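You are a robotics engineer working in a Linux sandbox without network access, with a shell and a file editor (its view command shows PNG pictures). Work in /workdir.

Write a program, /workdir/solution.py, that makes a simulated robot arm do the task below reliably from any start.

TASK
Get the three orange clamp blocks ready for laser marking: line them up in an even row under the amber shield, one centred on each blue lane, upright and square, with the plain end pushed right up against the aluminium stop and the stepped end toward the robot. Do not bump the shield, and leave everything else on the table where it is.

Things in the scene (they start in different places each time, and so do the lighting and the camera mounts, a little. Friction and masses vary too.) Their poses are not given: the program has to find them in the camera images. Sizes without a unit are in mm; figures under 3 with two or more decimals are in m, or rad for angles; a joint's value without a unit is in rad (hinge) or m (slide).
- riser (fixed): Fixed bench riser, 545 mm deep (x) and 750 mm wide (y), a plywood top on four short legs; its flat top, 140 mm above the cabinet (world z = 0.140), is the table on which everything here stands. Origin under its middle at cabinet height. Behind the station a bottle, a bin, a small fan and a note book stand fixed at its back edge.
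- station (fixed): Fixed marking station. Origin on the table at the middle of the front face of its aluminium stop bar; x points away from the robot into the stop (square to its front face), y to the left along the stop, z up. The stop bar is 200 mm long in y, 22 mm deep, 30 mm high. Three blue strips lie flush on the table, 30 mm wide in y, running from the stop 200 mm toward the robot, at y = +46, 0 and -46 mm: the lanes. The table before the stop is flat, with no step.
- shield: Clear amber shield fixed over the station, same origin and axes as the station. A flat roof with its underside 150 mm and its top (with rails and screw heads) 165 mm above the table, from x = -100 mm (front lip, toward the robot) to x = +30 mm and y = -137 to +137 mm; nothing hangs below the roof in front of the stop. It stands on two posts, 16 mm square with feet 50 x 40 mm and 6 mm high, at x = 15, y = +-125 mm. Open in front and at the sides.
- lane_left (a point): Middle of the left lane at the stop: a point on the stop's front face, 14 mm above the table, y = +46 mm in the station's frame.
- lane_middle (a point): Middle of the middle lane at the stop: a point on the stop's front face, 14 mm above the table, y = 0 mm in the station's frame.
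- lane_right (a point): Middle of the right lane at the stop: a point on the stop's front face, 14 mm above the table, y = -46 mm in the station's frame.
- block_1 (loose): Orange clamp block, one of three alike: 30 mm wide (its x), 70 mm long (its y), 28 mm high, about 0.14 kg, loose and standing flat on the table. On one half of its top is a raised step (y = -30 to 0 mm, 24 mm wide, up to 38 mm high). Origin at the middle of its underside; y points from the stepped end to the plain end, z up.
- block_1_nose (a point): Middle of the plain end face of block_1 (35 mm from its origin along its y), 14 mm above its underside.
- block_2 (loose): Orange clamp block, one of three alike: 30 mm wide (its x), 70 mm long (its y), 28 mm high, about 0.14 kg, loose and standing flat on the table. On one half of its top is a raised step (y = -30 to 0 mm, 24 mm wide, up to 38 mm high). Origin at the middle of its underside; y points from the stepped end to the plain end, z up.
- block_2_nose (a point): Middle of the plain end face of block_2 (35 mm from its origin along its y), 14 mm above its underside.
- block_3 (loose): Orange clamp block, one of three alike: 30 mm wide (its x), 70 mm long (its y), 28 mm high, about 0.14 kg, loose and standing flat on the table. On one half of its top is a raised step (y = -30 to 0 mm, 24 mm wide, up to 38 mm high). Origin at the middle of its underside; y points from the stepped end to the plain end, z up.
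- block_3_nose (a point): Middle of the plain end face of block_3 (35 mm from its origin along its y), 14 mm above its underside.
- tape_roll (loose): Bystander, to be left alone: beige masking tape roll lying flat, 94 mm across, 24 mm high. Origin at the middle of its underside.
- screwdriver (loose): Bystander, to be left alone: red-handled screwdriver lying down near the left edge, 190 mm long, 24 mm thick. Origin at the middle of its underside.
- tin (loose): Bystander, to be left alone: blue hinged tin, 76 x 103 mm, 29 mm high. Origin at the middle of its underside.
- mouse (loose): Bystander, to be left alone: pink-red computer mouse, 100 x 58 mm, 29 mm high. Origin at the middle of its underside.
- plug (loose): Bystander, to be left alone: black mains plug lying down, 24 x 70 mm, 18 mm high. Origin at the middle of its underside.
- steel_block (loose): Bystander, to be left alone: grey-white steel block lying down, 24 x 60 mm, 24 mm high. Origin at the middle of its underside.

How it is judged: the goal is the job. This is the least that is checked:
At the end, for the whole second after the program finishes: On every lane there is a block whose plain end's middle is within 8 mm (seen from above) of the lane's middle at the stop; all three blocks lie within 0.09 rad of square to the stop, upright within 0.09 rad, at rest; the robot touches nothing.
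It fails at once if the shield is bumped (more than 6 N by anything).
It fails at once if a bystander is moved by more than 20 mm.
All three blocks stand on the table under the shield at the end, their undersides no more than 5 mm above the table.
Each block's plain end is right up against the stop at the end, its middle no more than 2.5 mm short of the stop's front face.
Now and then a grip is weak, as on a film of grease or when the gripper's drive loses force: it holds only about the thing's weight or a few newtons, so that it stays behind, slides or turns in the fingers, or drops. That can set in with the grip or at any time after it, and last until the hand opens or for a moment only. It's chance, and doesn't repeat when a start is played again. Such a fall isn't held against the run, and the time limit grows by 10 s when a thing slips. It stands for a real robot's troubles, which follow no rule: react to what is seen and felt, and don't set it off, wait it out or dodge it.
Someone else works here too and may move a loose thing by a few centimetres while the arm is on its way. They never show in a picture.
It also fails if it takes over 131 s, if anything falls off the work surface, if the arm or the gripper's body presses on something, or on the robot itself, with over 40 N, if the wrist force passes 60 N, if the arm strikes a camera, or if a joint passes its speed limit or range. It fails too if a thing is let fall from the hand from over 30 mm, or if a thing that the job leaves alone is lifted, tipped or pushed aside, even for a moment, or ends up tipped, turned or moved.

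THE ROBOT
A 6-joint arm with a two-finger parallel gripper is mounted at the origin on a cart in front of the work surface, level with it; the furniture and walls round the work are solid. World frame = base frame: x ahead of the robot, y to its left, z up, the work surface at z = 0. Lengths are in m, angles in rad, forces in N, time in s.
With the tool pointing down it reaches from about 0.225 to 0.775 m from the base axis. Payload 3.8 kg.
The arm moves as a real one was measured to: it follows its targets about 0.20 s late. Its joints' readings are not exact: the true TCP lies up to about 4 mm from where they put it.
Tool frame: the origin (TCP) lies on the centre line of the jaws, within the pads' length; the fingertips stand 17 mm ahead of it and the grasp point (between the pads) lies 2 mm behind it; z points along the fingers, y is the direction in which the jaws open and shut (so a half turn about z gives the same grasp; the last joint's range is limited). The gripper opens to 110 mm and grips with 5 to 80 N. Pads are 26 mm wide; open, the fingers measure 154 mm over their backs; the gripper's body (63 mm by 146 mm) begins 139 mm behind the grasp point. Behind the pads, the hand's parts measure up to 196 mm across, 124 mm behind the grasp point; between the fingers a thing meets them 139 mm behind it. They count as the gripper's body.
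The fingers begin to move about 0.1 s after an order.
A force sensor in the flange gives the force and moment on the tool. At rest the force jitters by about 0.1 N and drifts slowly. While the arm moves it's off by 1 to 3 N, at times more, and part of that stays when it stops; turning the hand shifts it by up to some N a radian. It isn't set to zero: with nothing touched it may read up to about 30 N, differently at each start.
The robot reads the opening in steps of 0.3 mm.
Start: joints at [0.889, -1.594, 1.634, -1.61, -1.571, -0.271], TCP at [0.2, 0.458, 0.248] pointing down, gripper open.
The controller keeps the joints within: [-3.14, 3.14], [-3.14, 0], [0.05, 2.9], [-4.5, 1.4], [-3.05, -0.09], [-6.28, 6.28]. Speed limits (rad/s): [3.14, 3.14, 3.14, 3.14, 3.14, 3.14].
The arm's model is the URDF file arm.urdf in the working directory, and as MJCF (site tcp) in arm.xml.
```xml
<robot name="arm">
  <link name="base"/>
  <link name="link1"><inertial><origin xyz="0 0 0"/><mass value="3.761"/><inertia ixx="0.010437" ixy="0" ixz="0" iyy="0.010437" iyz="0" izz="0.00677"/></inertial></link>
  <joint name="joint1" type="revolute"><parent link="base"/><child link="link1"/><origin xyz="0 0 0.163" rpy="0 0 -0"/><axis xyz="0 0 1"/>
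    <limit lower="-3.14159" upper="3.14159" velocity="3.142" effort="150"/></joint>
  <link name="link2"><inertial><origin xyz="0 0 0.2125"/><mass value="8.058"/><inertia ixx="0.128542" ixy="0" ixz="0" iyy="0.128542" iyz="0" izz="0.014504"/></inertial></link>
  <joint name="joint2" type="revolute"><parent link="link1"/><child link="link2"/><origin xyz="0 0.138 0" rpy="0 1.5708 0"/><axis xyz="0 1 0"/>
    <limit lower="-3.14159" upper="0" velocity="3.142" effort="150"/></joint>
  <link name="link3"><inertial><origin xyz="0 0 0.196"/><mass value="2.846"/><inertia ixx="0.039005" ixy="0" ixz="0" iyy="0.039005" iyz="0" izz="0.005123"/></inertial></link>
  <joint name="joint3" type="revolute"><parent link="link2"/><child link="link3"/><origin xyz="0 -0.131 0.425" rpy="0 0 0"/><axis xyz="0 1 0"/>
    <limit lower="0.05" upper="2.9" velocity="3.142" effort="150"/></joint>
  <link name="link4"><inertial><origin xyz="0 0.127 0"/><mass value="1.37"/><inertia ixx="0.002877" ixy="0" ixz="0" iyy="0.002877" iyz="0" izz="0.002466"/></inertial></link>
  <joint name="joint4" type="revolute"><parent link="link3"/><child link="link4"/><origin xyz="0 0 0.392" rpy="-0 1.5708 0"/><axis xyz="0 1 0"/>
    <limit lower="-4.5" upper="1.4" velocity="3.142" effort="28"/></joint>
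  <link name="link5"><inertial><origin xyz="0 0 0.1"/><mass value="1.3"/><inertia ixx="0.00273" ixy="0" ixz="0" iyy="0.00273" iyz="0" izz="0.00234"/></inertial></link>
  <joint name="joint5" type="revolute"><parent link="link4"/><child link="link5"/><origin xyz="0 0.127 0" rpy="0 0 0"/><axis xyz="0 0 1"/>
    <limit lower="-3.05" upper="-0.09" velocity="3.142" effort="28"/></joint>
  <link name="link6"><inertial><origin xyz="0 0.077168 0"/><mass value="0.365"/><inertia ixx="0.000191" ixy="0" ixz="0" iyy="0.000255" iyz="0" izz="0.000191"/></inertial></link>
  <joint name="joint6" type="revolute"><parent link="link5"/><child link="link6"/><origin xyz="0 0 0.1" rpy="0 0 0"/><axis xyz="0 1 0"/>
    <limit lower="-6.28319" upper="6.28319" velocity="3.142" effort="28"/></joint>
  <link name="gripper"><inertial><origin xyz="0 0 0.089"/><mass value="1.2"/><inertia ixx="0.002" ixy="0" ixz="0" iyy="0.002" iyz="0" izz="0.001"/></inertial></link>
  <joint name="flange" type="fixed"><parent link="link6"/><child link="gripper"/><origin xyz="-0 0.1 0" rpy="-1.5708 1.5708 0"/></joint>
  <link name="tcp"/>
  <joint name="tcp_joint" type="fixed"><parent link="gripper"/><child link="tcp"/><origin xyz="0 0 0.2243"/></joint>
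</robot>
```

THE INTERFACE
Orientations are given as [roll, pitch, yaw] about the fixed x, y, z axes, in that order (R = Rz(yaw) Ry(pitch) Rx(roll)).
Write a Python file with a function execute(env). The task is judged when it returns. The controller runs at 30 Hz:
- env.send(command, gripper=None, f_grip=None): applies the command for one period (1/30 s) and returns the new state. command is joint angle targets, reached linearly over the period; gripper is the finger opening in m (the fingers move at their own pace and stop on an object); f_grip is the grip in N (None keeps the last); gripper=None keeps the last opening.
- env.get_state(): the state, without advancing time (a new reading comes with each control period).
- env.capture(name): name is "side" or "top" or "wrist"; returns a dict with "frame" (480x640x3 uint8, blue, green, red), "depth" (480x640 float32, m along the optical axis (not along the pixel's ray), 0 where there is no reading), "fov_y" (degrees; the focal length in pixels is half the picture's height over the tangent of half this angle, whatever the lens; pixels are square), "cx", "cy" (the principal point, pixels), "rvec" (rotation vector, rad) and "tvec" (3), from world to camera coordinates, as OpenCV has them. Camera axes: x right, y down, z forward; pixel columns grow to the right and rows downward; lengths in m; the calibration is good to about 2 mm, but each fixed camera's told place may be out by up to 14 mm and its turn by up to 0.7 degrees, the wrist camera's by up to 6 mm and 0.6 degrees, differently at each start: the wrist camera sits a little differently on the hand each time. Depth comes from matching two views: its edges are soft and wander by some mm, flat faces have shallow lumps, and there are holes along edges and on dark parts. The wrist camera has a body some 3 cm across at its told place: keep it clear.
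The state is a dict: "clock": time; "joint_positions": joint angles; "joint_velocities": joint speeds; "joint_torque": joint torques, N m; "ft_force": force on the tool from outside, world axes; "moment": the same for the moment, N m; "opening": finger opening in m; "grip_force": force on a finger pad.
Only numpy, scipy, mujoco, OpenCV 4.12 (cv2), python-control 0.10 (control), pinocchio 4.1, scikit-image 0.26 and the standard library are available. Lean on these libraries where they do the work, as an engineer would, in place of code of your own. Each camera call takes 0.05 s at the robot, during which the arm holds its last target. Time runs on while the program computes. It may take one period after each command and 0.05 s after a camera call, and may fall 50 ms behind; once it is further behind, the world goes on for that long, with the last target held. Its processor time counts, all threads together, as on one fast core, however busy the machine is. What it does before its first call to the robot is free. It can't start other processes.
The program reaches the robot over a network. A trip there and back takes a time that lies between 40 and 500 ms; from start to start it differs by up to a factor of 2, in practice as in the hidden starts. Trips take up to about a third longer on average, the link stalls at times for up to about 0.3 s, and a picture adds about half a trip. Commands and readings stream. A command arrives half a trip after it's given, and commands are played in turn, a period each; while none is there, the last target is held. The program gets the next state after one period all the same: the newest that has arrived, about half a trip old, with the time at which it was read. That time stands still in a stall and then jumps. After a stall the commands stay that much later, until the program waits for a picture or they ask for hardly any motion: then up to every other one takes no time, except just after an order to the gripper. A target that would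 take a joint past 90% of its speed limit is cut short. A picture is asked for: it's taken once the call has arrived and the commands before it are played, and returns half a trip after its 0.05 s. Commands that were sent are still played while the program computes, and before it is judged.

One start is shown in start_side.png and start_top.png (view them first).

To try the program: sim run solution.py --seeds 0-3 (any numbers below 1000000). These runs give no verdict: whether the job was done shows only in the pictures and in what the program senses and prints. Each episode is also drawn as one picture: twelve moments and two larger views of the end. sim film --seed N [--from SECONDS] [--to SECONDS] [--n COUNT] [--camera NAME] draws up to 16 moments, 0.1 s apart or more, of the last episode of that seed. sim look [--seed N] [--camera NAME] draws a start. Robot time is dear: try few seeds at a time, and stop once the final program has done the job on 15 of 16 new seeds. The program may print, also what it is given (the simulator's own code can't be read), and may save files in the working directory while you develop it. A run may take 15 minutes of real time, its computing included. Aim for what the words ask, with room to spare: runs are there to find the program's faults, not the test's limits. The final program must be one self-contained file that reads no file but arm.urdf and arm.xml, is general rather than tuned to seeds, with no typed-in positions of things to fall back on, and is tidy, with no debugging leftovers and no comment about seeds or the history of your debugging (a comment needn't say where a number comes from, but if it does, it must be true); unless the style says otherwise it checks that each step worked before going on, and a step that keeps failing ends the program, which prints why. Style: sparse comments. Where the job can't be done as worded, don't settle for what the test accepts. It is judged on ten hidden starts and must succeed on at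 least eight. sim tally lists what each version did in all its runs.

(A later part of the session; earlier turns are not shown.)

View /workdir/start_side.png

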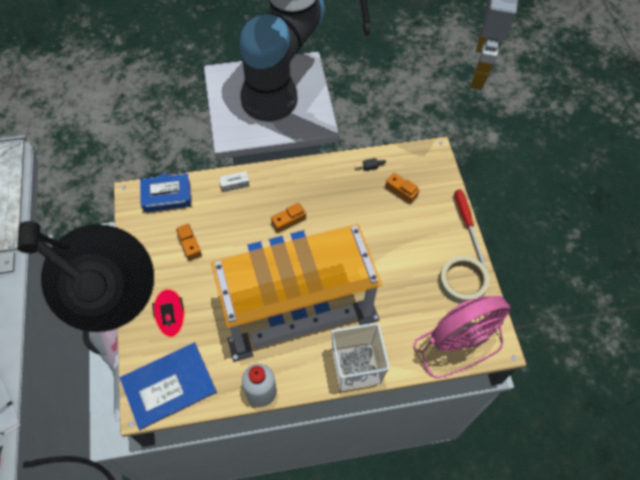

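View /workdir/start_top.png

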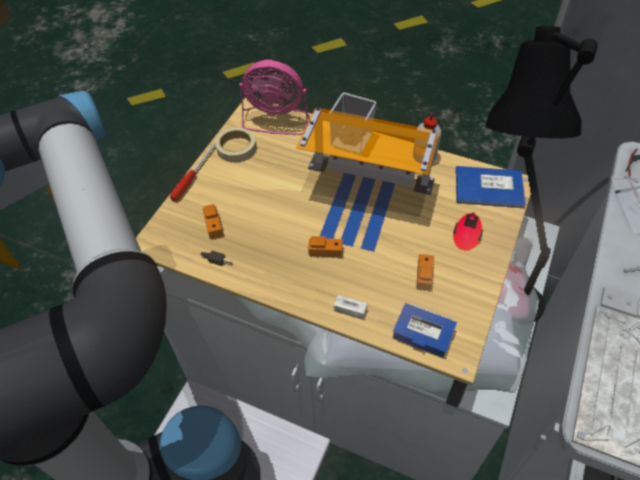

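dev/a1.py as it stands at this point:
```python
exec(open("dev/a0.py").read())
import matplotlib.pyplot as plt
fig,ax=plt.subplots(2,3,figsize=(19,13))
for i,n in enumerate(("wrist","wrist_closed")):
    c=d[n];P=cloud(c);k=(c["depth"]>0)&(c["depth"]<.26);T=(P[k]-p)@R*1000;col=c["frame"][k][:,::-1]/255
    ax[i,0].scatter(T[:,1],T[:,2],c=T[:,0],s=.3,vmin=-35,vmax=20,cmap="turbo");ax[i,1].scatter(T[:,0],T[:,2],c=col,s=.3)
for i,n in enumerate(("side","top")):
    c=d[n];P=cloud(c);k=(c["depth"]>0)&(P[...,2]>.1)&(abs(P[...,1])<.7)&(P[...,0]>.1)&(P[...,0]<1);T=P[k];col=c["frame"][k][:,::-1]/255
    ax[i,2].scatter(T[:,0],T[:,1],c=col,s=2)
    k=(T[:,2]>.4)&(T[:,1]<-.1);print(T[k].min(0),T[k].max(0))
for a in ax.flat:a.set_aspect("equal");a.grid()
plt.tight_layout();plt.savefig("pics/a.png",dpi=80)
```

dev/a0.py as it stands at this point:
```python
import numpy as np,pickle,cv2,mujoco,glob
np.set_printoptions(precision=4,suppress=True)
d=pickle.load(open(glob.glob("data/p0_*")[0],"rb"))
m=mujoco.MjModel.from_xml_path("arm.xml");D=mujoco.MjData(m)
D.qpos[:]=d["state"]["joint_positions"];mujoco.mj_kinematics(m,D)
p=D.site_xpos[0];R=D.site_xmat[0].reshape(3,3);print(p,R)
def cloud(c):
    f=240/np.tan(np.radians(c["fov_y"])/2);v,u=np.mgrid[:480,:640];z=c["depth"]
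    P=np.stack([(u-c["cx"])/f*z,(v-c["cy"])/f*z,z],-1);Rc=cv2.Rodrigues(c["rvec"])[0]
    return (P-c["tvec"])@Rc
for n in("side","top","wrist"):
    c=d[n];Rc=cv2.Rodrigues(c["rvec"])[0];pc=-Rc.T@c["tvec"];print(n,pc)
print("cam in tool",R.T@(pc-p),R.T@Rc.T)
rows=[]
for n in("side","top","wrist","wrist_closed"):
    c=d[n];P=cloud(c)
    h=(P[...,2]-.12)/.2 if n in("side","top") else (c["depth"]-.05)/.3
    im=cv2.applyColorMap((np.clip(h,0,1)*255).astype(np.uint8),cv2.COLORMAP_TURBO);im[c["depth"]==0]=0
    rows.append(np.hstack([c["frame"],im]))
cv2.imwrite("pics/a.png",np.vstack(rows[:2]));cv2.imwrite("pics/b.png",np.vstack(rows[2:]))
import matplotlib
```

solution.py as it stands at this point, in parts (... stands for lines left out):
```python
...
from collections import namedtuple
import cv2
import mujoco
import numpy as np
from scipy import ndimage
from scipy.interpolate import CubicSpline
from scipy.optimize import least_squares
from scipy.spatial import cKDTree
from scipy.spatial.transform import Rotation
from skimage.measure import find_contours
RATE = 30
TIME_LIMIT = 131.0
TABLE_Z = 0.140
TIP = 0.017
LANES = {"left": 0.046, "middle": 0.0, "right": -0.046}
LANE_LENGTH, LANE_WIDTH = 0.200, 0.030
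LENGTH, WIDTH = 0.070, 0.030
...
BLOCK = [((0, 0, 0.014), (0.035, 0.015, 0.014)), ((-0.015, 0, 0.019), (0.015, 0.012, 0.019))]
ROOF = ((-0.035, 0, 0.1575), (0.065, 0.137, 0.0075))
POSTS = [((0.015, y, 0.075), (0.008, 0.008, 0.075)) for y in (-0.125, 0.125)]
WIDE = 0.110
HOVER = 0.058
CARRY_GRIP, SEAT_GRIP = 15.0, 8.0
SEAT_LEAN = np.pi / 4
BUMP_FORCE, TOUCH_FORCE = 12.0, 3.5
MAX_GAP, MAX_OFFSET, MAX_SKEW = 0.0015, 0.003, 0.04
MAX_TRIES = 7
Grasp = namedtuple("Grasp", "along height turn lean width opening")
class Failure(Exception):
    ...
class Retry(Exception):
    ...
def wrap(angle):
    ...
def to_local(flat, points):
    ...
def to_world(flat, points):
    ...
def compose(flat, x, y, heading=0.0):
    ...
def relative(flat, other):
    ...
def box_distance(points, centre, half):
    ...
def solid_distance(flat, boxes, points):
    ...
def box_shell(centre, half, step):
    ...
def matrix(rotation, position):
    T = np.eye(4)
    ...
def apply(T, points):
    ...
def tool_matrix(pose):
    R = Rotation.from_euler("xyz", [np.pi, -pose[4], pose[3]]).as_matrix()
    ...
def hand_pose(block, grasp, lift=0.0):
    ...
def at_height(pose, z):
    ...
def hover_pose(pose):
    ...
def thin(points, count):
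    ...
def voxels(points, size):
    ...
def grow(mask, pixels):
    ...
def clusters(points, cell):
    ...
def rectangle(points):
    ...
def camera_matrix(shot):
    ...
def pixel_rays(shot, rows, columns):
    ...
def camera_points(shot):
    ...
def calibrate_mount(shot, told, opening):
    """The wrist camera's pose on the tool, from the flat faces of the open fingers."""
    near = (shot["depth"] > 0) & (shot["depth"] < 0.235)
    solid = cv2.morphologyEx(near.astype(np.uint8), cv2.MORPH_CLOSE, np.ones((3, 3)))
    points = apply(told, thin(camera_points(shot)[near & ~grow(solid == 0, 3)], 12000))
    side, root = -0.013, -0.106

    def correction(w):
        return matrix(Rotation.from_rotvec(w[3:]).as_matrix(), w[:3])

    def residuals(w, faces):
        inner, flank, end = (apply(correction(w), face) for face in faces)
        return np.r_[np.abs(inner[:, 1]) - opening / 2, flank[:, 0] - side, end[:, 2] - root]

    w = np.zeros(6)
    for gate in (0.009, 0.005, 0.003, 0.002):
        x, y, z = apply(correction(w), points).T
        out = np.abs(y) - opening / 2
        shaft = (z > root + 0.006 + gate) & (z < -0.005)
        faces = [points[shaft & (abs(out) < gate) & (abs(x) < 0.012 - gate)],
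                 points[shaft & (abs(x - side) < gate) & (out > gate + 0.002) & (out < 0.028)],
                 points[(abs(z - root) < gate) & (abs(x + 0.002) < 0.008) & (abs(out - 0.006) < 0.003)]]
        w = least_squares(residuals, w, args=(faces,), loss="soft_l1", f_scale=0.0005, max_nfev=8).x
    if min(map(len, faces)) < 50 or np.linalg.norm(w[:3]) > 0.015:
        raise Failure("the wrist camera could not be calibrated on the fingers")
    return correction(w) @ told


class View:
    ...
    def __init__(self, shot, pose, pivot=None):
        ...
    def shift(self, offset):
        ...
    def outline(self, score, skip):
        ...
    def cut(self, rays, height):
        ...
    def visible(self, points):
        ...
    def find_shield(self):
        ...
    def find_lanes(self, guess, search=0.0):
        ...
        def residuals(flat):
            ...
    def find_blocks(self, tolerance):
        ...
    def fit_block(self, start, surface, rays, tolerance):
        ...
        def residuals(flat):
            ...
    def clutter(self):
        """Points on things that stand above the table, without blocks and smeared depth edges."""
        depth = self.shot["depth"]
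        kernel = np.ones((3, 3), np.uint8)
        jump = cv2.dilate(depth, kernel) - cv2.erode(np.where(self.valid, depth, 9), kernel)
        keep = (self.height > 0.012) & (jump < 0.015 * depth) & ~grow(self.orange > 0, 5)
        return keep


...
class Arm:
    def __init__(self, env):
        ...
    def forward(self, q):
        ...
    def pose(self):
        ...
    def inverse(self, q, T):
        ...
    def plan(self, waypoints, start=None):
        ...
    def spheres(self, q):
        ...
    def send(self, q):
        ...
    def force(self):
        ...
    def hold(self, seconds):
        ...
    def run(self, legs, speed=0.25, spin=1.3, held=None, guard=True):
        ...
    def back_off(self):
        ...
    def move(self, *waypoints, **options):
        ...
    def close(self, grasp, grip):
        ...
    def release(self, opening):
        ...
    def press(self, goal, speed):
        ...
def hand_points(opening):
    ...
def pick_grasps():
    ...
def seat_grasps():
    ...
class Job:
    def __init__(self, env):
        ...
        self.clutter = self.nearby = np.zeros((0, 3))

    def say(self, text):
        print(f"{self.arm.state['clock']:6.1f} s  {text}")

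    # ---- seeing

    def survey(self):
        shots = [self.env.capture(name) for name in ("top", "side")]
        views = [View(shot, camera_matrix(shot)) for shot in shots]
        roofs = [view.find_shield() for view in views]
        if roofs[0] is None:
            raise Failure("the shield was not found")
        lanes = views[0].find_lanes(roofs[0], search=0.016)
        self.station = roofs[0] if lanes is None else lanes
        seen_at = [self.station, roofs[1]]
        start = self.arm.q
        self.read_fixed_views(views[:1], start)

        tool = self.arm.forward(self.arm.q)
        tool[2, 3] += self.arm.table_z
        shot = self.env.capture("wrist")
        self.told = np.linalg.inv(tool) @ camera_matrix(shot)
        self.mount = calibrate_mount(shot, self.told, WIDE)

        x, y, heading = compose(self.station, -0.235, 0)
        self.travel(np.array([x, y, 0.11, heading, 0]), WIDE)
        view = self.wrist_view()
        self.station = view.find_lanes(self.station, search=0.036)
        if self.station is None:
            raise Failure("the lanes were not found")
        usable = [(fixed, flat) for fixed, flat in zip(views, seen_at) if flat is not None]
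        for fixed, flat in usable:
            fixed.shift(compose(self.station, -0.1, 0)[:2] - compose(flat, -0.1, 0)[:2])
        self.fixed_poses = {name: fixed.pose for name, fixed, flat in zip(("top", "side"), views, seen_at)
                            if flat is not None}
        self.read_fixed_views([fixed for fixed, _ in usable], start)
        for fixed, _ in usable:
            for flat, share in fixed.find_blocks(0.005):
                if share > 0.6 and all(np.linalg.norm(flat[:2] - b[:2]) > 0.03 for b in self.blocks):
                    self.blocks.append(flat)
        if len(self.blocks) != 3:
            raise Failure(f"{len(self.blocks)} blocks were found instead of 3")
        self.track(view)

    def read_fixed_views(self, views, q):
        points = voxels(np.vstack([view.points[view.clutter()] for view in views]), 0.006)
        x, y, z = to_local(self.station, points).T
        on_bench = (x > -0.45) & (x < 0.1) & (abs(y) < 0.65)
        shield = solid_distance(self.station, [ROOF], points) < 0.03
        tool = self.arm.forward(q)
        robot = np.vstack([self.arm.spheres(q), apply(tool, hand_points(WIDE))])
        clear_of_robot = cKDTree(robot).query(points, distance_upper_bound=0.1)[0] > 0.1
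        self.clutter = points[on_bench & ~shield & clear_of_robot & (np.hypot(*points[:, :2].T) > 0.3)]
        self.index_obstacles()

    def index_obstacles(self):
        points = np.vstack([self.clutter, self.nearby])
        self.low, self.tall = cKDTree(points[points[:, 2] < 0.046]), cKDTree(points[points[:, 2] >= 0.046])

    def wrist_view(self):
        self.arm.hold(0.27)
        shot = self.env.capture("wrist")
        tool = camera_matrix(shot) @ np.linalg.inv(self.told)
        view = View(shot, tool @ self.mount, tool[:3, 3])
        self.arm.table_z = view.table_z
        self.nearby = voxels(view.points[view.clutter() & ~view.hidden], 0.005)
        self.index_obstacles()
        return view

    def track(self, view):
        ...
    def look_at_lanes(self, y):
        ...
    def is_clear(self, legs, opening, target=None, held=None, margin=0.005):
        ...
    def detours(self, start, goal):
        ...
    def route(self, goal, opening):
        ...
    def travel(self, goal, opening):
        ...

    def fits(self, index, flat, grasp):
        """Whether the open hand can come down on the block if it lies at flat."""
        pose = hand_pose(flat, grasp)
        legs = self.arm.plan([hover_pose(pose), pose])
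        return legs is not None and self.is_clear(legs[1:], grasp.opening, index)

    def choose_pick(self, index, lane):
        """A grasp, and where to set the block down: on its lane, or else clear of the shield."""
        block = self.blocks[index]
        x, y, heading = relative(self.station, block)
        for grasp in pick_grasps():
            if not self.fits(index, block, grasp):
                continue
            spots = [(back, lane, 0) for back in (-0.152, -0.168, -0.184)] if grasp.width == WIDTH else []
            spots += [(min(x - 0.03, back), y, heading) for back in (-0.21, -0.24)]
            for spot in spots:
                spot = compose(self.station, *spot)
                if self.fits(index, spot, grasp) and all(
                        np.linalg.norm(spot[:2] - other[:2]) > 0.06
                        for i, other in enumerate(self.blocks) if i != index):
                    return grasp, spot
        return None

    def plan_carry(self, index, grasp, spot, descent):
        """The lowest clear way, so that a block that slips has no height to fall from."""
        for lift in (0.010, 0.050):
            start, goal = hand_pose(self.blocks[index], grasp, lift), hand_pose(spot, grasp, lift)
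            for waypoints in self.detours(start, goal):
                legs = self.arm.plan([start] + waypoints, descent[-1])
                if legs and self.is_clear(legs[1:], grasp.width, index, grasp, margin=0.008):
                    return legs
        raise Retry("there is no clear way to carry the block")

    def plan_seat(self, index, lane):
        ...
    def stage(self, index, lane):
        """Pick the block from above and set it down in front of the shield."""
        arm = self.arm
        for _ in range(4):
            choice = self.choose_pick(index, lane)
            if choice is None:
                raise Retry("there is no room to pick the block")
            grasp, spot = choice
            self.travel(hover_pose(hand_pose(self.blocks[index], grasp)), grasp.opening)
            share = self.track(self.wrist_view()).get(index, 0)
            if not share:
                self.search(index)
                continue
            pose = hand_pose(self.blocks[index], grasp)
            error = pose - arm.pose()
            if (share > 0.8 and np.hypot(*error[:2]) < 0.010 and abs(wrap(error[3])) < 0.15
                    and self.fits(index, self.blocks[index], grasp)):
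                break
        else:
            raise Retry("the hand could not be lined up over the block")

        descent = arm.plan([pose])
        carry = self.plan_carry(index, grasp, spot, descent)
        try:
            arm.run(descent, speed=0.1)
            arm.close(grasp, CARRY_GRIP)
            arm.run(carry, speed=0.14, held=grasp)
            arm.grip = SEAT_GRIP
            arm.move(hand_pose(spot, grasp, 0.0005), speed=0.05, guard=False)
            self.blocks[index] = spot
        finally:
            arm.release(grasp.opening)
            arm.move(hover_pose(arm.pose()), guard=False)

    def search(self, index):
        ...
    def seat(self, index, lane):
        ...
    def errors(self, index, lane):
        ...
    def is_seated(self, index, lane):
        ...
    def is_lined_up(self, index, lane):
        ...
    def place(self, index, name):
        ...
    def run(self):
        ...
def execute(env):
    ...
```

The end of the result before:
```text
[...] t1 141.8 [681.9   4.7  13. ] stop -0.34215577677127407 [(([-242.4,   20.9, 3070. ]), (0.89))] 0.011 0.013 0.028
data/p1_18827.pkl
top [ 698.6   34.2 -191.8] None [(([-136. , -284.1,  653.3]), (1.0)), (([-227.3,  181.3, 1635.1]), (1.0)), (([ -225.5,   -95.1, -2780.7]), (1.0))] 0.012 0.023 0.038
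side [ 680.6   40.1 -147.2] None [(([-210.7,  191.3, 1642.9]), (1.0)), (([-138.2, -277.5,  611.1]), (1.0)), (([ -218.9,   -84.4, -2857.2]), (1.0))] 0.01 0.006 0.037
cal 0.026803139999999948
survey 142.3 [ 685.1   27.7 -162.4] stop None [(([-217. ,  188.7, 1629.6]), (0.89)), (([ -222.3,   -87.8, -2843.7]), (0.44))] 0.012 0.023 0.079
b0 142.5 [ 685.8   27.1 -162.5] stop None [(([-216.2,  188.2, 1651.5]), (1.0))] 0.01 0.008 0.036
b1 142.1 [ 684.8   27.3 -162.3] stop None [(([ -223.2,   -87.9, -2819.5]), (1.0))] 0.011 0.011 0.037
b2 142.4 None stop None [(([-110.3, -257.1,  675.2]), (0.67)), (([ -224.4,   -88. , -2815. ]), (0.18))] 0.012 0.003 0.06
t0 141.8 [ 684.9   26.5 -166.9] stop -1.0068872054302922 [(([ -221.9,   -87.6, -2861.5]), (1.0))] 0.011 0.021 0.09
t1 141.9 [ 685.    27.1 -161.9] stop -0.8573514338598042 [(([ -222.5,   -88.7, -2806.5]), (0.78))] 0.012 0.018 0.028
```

```bash
cd /workdir; python - <<'E'
s=open("solution.py").read()
s=s.replace("-0.013, -0.106","-0.013, -0.104")
a=s.index("    def survey(self):");b=s.index("    def read_fixed_views")
s=s[:a]+'''    def survey(self):
        """Find everything roughly with the fixed cameras, then the station finely from the wrist."""
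        arm, start = self.arm, self.arm.q
        shots = [self.env.capture(name) for name in ("top", "side")]
        views = [View(shot, camera_matrix(shot)) for shot in shots]
        roofs = {view: roof for view in views if (roof := view.find_shield()) is not None}
        if not roofs:
            raise Failure("the shield was not found")
        self.station = np.mean(list(roofs.values()), axis=0)
        self.read_fixed_views(list(roofs)[:1], start)

        x, y, heading = compose(self.station, -0.235, 0)
        self.travel(np.array([x, y, 0.11, heading, 0]), WIDE)
        arm.hold(0.8)
        shot = self.env.capture("wrist")
        tool = arm.forward(arm.q)
        tool[2, 3] += arm.table_z
        self.told = np.linalg.inv(tool) @ camera_matrix(shot)
        self.mount = calibrate_mount(shot, self.told, WIDE)
        wrist = self.wrist_view(shot)
        self.station = wrist.find_lanes(self.station, search=0.036)
        if self.station is None:
            raise Failure("the lanes were not found")

        for view, roof in roofs.items():
            view.shift(self.station[:2] - roof[:2])
            for flat, share in view.find_blocks(0.005):
                if share > 0.6 and all(np.linalg.norm(flat[:2] - b[:2]) > 0.03 for b in self.blocks):
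                    self.blocks.append(flat)
        if len(self.blocks) != 3:
            raise Failure(f"{len(self.blocks)} blocks were found instead of 3")
        self.read_fixed_views(roofs, start)
        self.track(wrist)

'''+s[b:]
s=s.replace('''    def wrist_view(self):
        self.arm.hold(0.27)
        shot = self.env.capture("wrist")
''','''    def wrist_view(self, shot=None):
        if shot is None:
            self.arm.hold(0.27)
            shot = self.env.capture("wrist")
''')
s=s.replace('''        keep = (self.height > 0.012) & (jump < 0.015 * depth) & ~grow(self.orange > 0, 5)
        return keep
''','''        return (self.height > 0.012) & (jump < 0.015 * depth) & ~grow(self.orange > 0, 5)
''')
open("solution.py","w").write(s)
E
cat > dev/tail.py <<'E'

import pickle as _p, traceback as _tb
_exec=execute
class _Env:
    def __init__(s,e): s.e=e;s.log=[];s.shots=[]
    def get_state(s): return s.e.get_state()
    def send(s,q,**k):
        r=s.e.send(q,**k);s.log.append((q,k,r));return r
    def capture(s,n):
        r=s.e.capture(n);s.shots.append((n,s.e.get_state()["clock"],r));return r
def _wrap(cls,name):
    f=getattr(cls,name)
    def g(self,*a,**k):
        r=f(self,*a,**k)
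        if name=="track": self.say("track "+str({i:(np.round(relative(self.station,self.blocks[i])*1000,1).tolist(),round(float(x),2)) for i,x in r.items()})+" z %.1f st %s"%(self.arm.table_z*1000,np.round(self.station*1000,1)))
        if name=="choose_pick" and r and (r[0].lean or r[0].turn): self.say("pick "+str(r[0])+str(relative(self.station,r[1])))
        if name=="plan_carry" and (len(r)>2 or r[0][0][-1,2]>.04): self.say("carry legs %d z %.3f"%(len(r),r[0][0][-1,2]))
        return r
    setattr(cls,name,g)
for _n in("track","choose_pick","plan_carry"): _wrap(Job,_n)
def execute(env):
    e=_Env(env)
    try: _exec(e)
    except Exception: print(_tb.format_exc())
    tag=int(abs(e.shots[0][2]["tvec"][0])*1e5);print("tag",tag)
    _p.dump((e.log,e.shots),open("/workdir/data/r_%d.pkl"%tag,"wb"))
E
cat > dev/go.sh <<'E'
cd /workdir; cat solution.py dev/tail.py > dev/logged.py; sim run dev/logged.py --seeds $1
E
sh dev/go.sh 1
```

```text
seed 1: ran (62.38 s, 1.63 s of it while the program computed)
  peaks (forces smoothed over 0.04 s; joint_speed as a share of its limit): {'wrist_N': 17.43, 'joint_speed': 0.65}
  printed:
       4.5 s  track {1: ([-244.0, -35.1, -471.5], 1.0)} z 139.4 st [687.7  46.4 182.2]
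       6.3 s  track {1: ([-244.0, -34.5, -468.2], 1.0)} z 139.5 st [687.7  46.4 182.2]
      13.1 s  track {1: ([-151.5, 0.7, -5.5], 1.0)} z 139.8 st [689.4  46.4 181.8]
      20.3 s  track {1: ([-34.6, 0.8, 15.7], 1.0)} z 139.9 st [689.4  46.4 181.9]
      20.3 s  middle lane: gap -0.4 mm, offset 1.3 mm, skew 0.016 rad
      22.5 s  track {0: ([-197.0, 235.7, -743.9], 1.0)} z 139.6 st [689.4  46.4 181.9]
      22.5 s  carry legs 2 z 0.058
      31.1 s  track {0: ([-150.1, 46.6, -3.8], 1.0), 1: ([-34.8, 0.4, -7.8], 1.0)} z 139.8 st [689.6  46.1 180. ]
      31.1 s  left lane: there is no room to slide the block to the stop
      32.2 s  track {0: ([-150.3, 46.5, -7.7], 1.0), 1: ([-34.7, 0.2, -8.2], 1.0)} z 139.9 st [689.6  46.2 180.3]
      32.2 s  left lane: there is no room to slide the block to the stop
      33.4 s  track {0: ([-149.9, 46.5, -7.7], 1.0), 1: ([-34.5, 0.1, -8.2], 1.0)} z 139.9 st [689.6  46.2 180.4]
      33.4 s  left lane: there is no room to slide the block to the stop
      34.6 s  track {0: ([-149.9, 46.5, -6.8], 1.0), 1: ([-34.9, 0.3, -9.3], 1.0)} z 140.0 st [689.6  46.2 180.4]
      34.6 s  left lane: there is no room to slide the block to the stop
      35.8 s  track {0: ([-149.9, 46.5, -6.6], 1.0), 1: ([-34.9, 0.3, -4.7], 1.0)} z 139.9 st [689.7  46.1 180.1]
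      43.2 s  track {0: ([-34.8, 46.2, 11.3], 1.0), 1: ([-34.5, 0.6, 18.6], 1.0)} z 139.9 st [689.5  46.4 181.9]
      43.2 s  left lane: gap -0.2 mm, offset 0.6 mm, skew 0.011 rad
      45.5 s  track {2: ([-267.7, -234.1, 60.6], 1.0)} z 139.7 st [689.5  46.4 181.9]
      52.8 s  track {2: ([-154.8, -46.6, -0.7], 1.0), 1: ([-35.4, 1.0, 11.6], 1.0)} z 139.8 st [689.5  45.9 178.1]
      60.2 s  track {2: ([-34.7, -46.8, -9.0], 1.0), 0: ([-34.7, 46.2, 8.1], 1.0), 1: ([-34.7, 0.6, 18.4], 1.0)} z 139.9 st [689.6  46.5 182. ]
      60.2 s  right lane: gap -0.3 mm, offset -1.1 mm, skew -0.009 rad
      60.2 s  all three blocks are against the stop
    tag 17725
seed 1 drawn, picture: /workdir/pics/film_4_1.png
1 run
```

View /workdir/pics/film_4_1.png

```bash
cd /workdir; cat > dev/plot.py <<'E'
import sys,pickle;sys.path.insert(0,".")
from solution import *
import matplotlib.pyplot as plt
log,shots=pickle.load(open("data/r_%s.pkl"%sys.argv[1],"rb"))
class E:
    def get_state(s):return dict(joint_positions=np.zeros(6),ft_force=np.zeros(3))
arm=Arm(E())
def P(q): arm.q=np.array(q);return arm.pose()
t=np.array([s["clock"] for _,_,s in log]);m=np.array([P(s["joint_positions"]) for _,_,s in log])
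fig,ax=plt.subplots(4,1,figsize=(20,13),sharex=True)
ax[0].plot(t,m[:,0]);ax[1].plot(t,m[:,2]);ax[1].plot(t,[s["opening"] for _,_,s in log]);ax[2].plot(t,[s["ft_force"] for _,_,s in log]);ax[3].plot(t,[s["grip_force"] for _,_,s in log])
if len(sys.argv)>2: ax[0].set_xlim(float(sys.argv[2]),float(sys.argv[3]))
for a in ax:a.grid()
plt.tight_layout();plt.savefig("pics/a.png",dpi=80)
ims=[cv2.putText(s["frame"].copy(),"%.1f"%c,(10,30),0,1,(255,255,255),2) for n,c,s in shots if n=="wrist"]
ims=[cv2.resize(i,(480,360)) for i in ims];ims+=[ims[0]*0]*(-len(ims)%4)
cv2.imwrite("pics/b.png",np.vstack([np.hstack(ims[i:i+4]) for i in range(0,len(ims),4)]))
E
python dev/plot.py 17725
```

View /workdir/pics/a.png

View /workdir/pics/b.png

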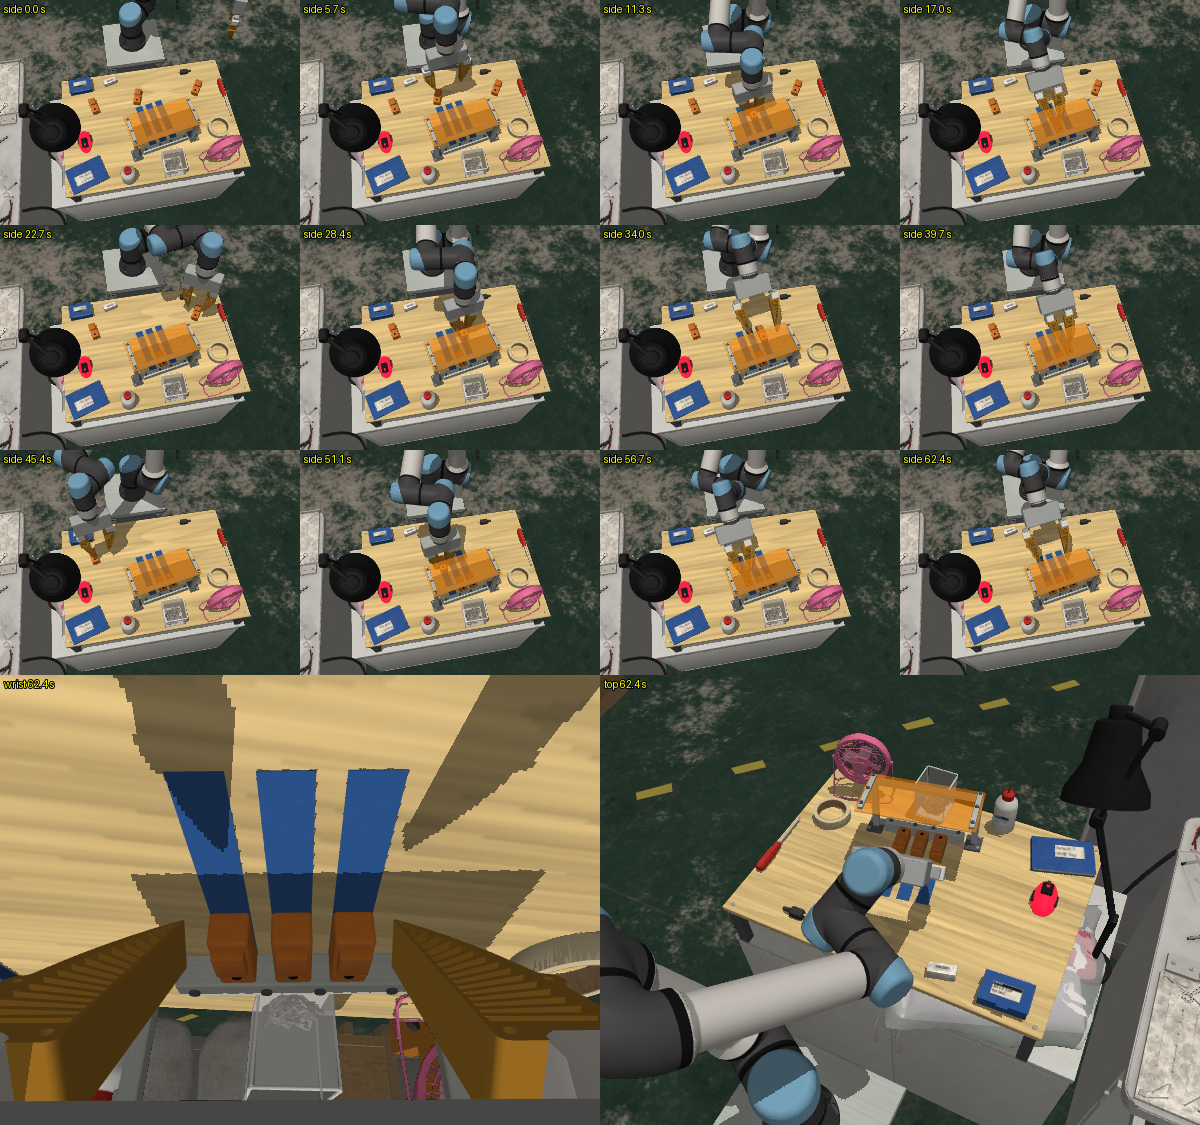

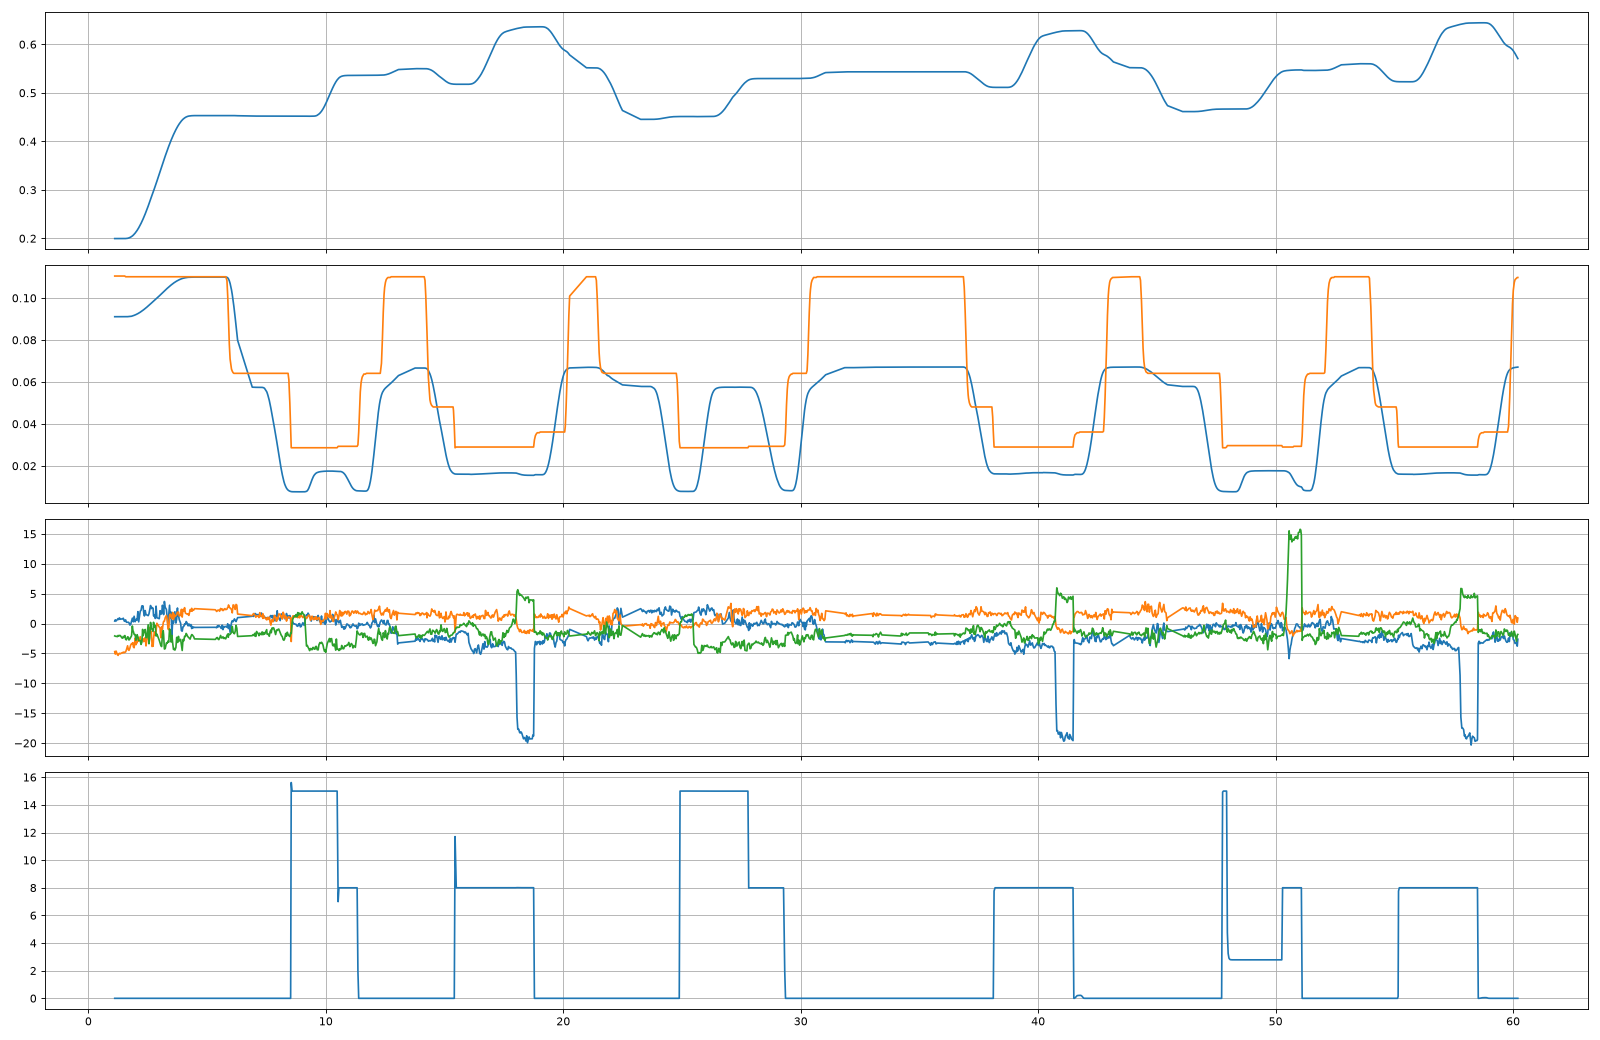

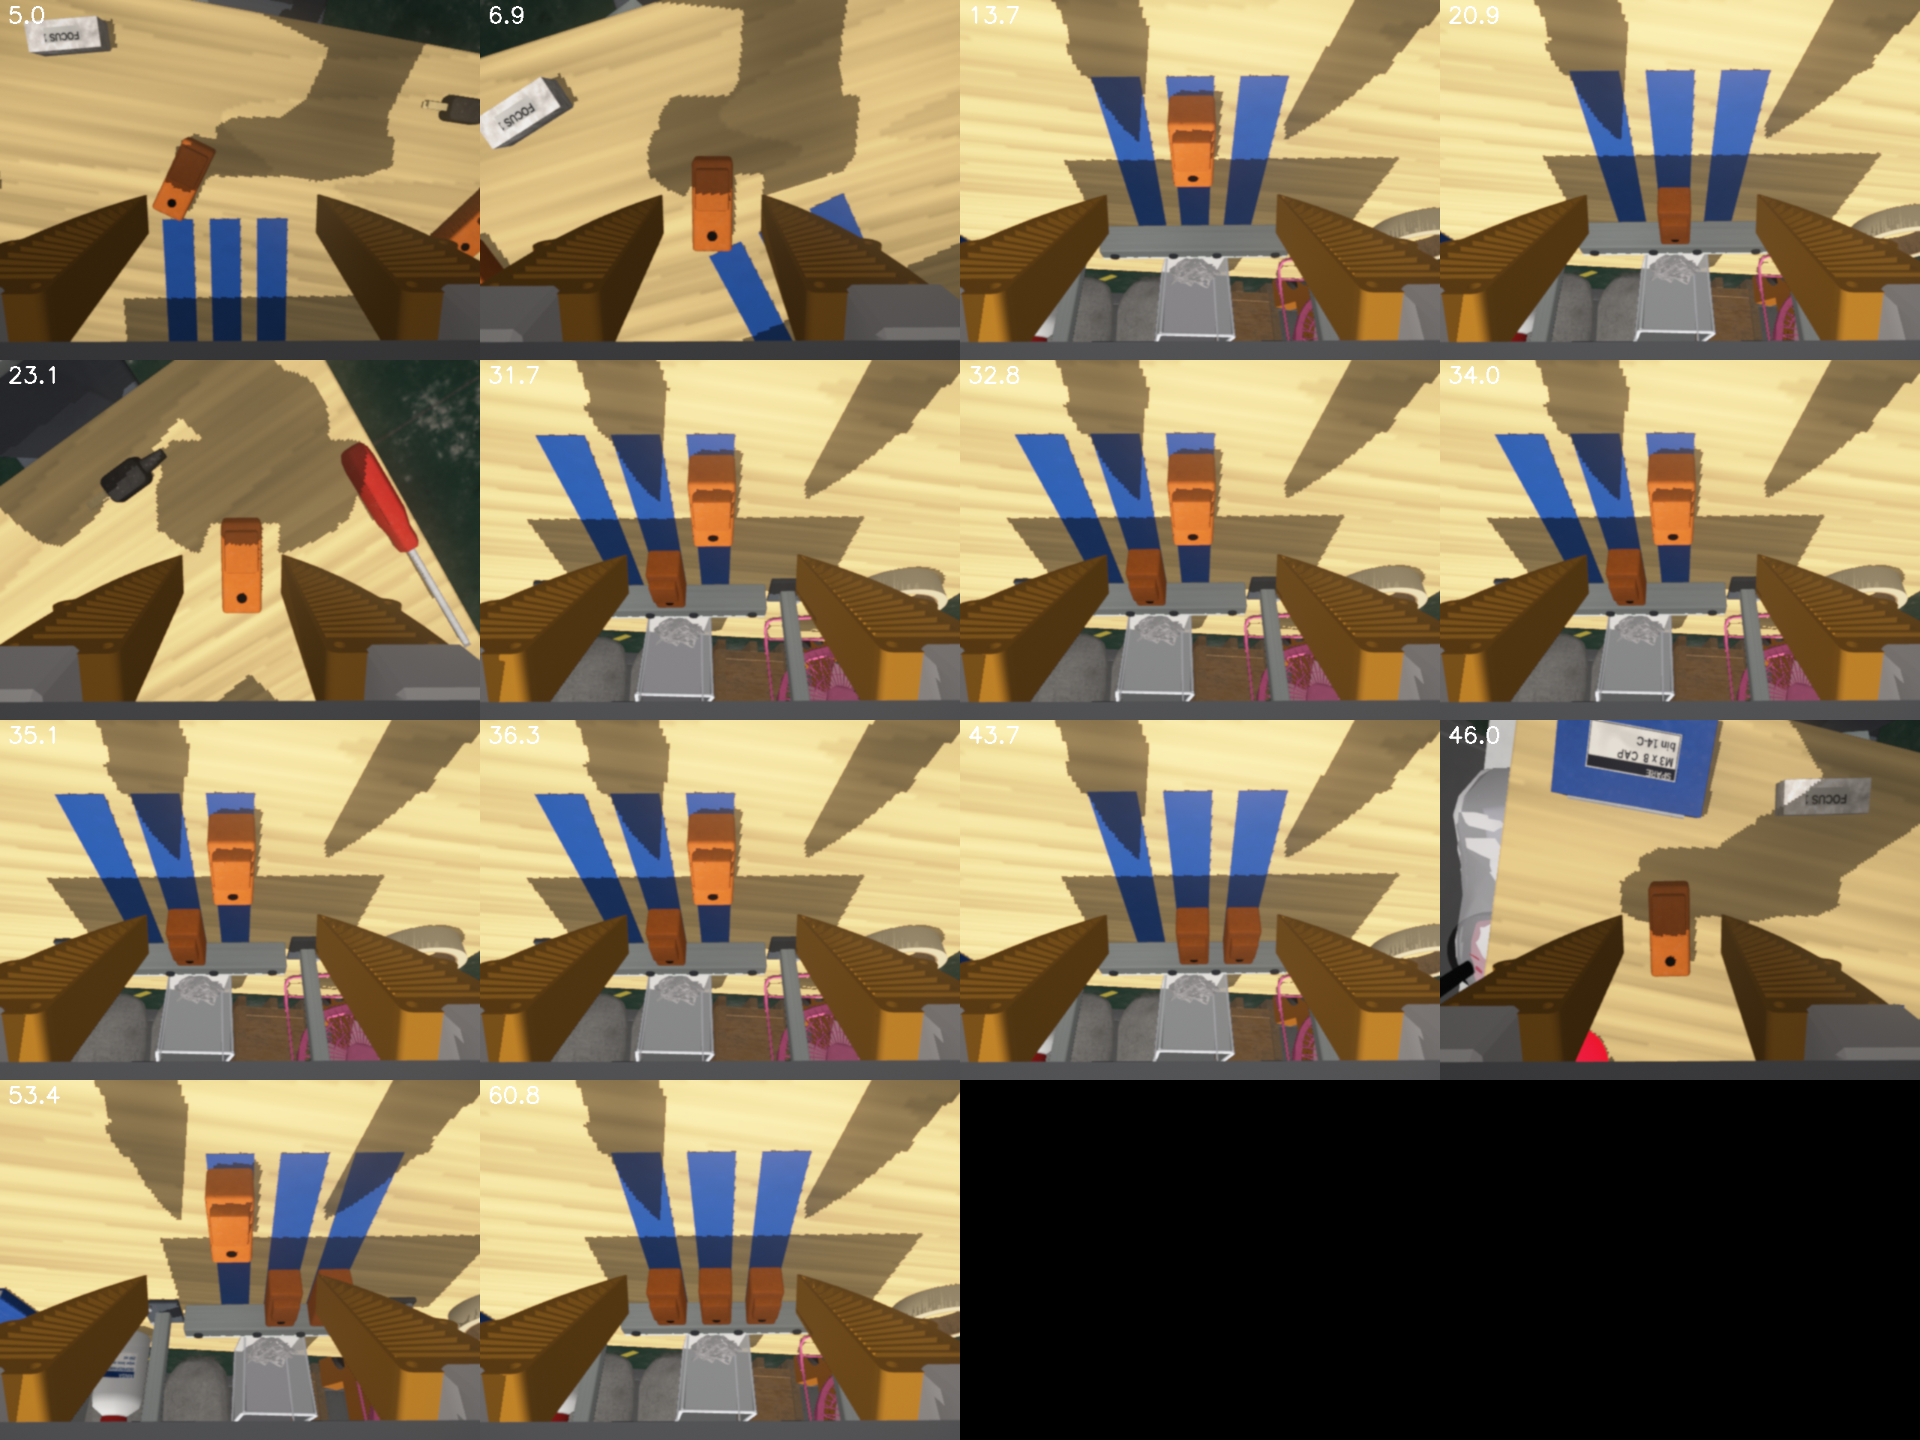

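```bash
cd /workdir; cat > dev/off2.py <<'E'
import sys,pickle,time;sys.path.insert(0,".")
from solution import *
import matplotlib.pyplot as plt
np.set_printoptions(precision=1,suppress=True,linewidth=200)
log,shots=pickle.load(open("data/r_%s.pkl"%sys.argv[1],"rb"))
class E:
    def get_state(s):return dict(joint_positions=np.zeros(6),ft_force=np.zeros(3))
arm=Arm(E())
W=[(c,s) for n,c,s in shots if n=="wrist"]
q=[q for q,k,s in log if s["clock"]<W[0][0]-.2][-1]
tool=arm.forward(q);tool[2,3]+=.14;told=np.linalg.inv(tool)@camera_matrix(W[0][1]);mount=calibrate_mount(W[0][1],told,.11)
st=View(shots[0][2],camera_matrix(shots[0][2])).find_shield()
ims=[]
for i,(c,s) in enumerate(W):
    tool=camera_matrix(s)@np.linalg.inv(told);v=View(s,tool@mount,tool[:3,3]);l=v.find_lanes(st,.036*(i==0))
    if l is not None and(i==0 or tool[2,2]>-.8):st=l
    b=v.find_blocks(.002);print(round(c,1),st*1000,[(relative(st,f)*1000,round(float(sh),2)) for f,sh in b])
    im=s["frame"].copy();im[v.clutter()&~v.hidden]=(0,255,0)
    im=cv2.resize(im,None,fx=3,fy=3,interpolation=cv2.INTER_CUBIC)
    foc=240/np.tan(np.radians(s["fov_y"])/2)
    for ln in find_contours(v.orange,0): cv2.polylines(im,[np.int32(ln[:,::-1]*3+1)],False,(255,255,0),1)
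    for f,sh in b:
        for ce,h in BLOCK:
            P=apply(np.linalg.inv(v.pose),to_world(f,box_shell(ce,h,1)));uv=P[:,:2]/P[:,2:]*foc+[s["cx"],s["cy"]]
            cv2.polylines(im,[cv2.convexHull(np.int32(uv*3+1.5))],True,(255,255,255),1)
    ims.append(im[300:1140,560:1400])
k=[int(x) for x in sys.argv[2:]]
if k:cv2.imwrite("pics/a.png",np.vstack([np.hstack([ims[i] for i in k[:2]]),np.hstack([ims[i] for i in k[2:]])]))
E
python dev/off2.py 17725 4 5 12 13 | sed 's/array//g'
```

View /workdir/pics/a.png

```text
5.0 [687.7  46.4 182.2] [(([-244. ,  -35.1, -471.5]), 1.0), (([-195.1,  235.3, -754.6]), 0.18)]
6.9 [687.7  46.4 182.2] [(([-244. ,  -34.5, -468.2]), 1.0)]
13.7 [689.4  46.4 181.8] [(([-151.5,    0.7,   -5.5]), 1.0)]
20.9 [689.4  46.4 181.9] [(([-34.6,   0.8,  15.7]), 1.0)]
23.1 [689.4  46.4 181.9] [(([-197. ,  235.7, -743.9]), 1.0)]
31.7 [689.6  46.1 180. ] [(([-150.1,   46.6,   -3.8]), 1.0), (([-34.8,   0.4,  -7.8]), 1.0)]
32.8 [689.6  46.2 180.3] [(([-150.3,   46.5,   -7.7]), 1.0), (([-34.7,   0.2,  -8.2]), 1.0)]
34.0 [689.6  46.2 180.4] [(([-149.9,   46.5,   -7.7]), 1.0), (([-34.5,   0.1,  -8.2]), 1.0)]
35.1 [689.6  46.2 180.4] [(([-149.9,   46.5,   -6.8]), 1.0), (([-34.9,   0.3,  -9.3]), 1.0)]
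36.3 [689.7  46.1 180.1] [(([-149.9,   46.5,   -6.6]), 1.0), (([-34.9,   0.3,  -4.7]), 1.0)]
43.7 [689.5  46.4 181.9] [(([-34.8,  46.2,  11.3]), 1.0), (([-34.5,   0.6,  18.6]), 1.0)]
46.0 [689.5  46.4 181.9] [(([-267.7, -234.1,   60.6]), 1.0)]
53.4 [689.5  45.9 178.1] [(([-154.8,  -46.6,   -0.7]), 1.0), (([-35.4,   1. ,  11.6]), 1.0)]
60.8 [689.6  46.5 182. ] [(([-34.7, -46.8,  -9. ]), 1.0), (([-34.7,  46.2,   8.1]), 1.0), (([-34.7,   0.6,  18.4]), 1.0)]
```

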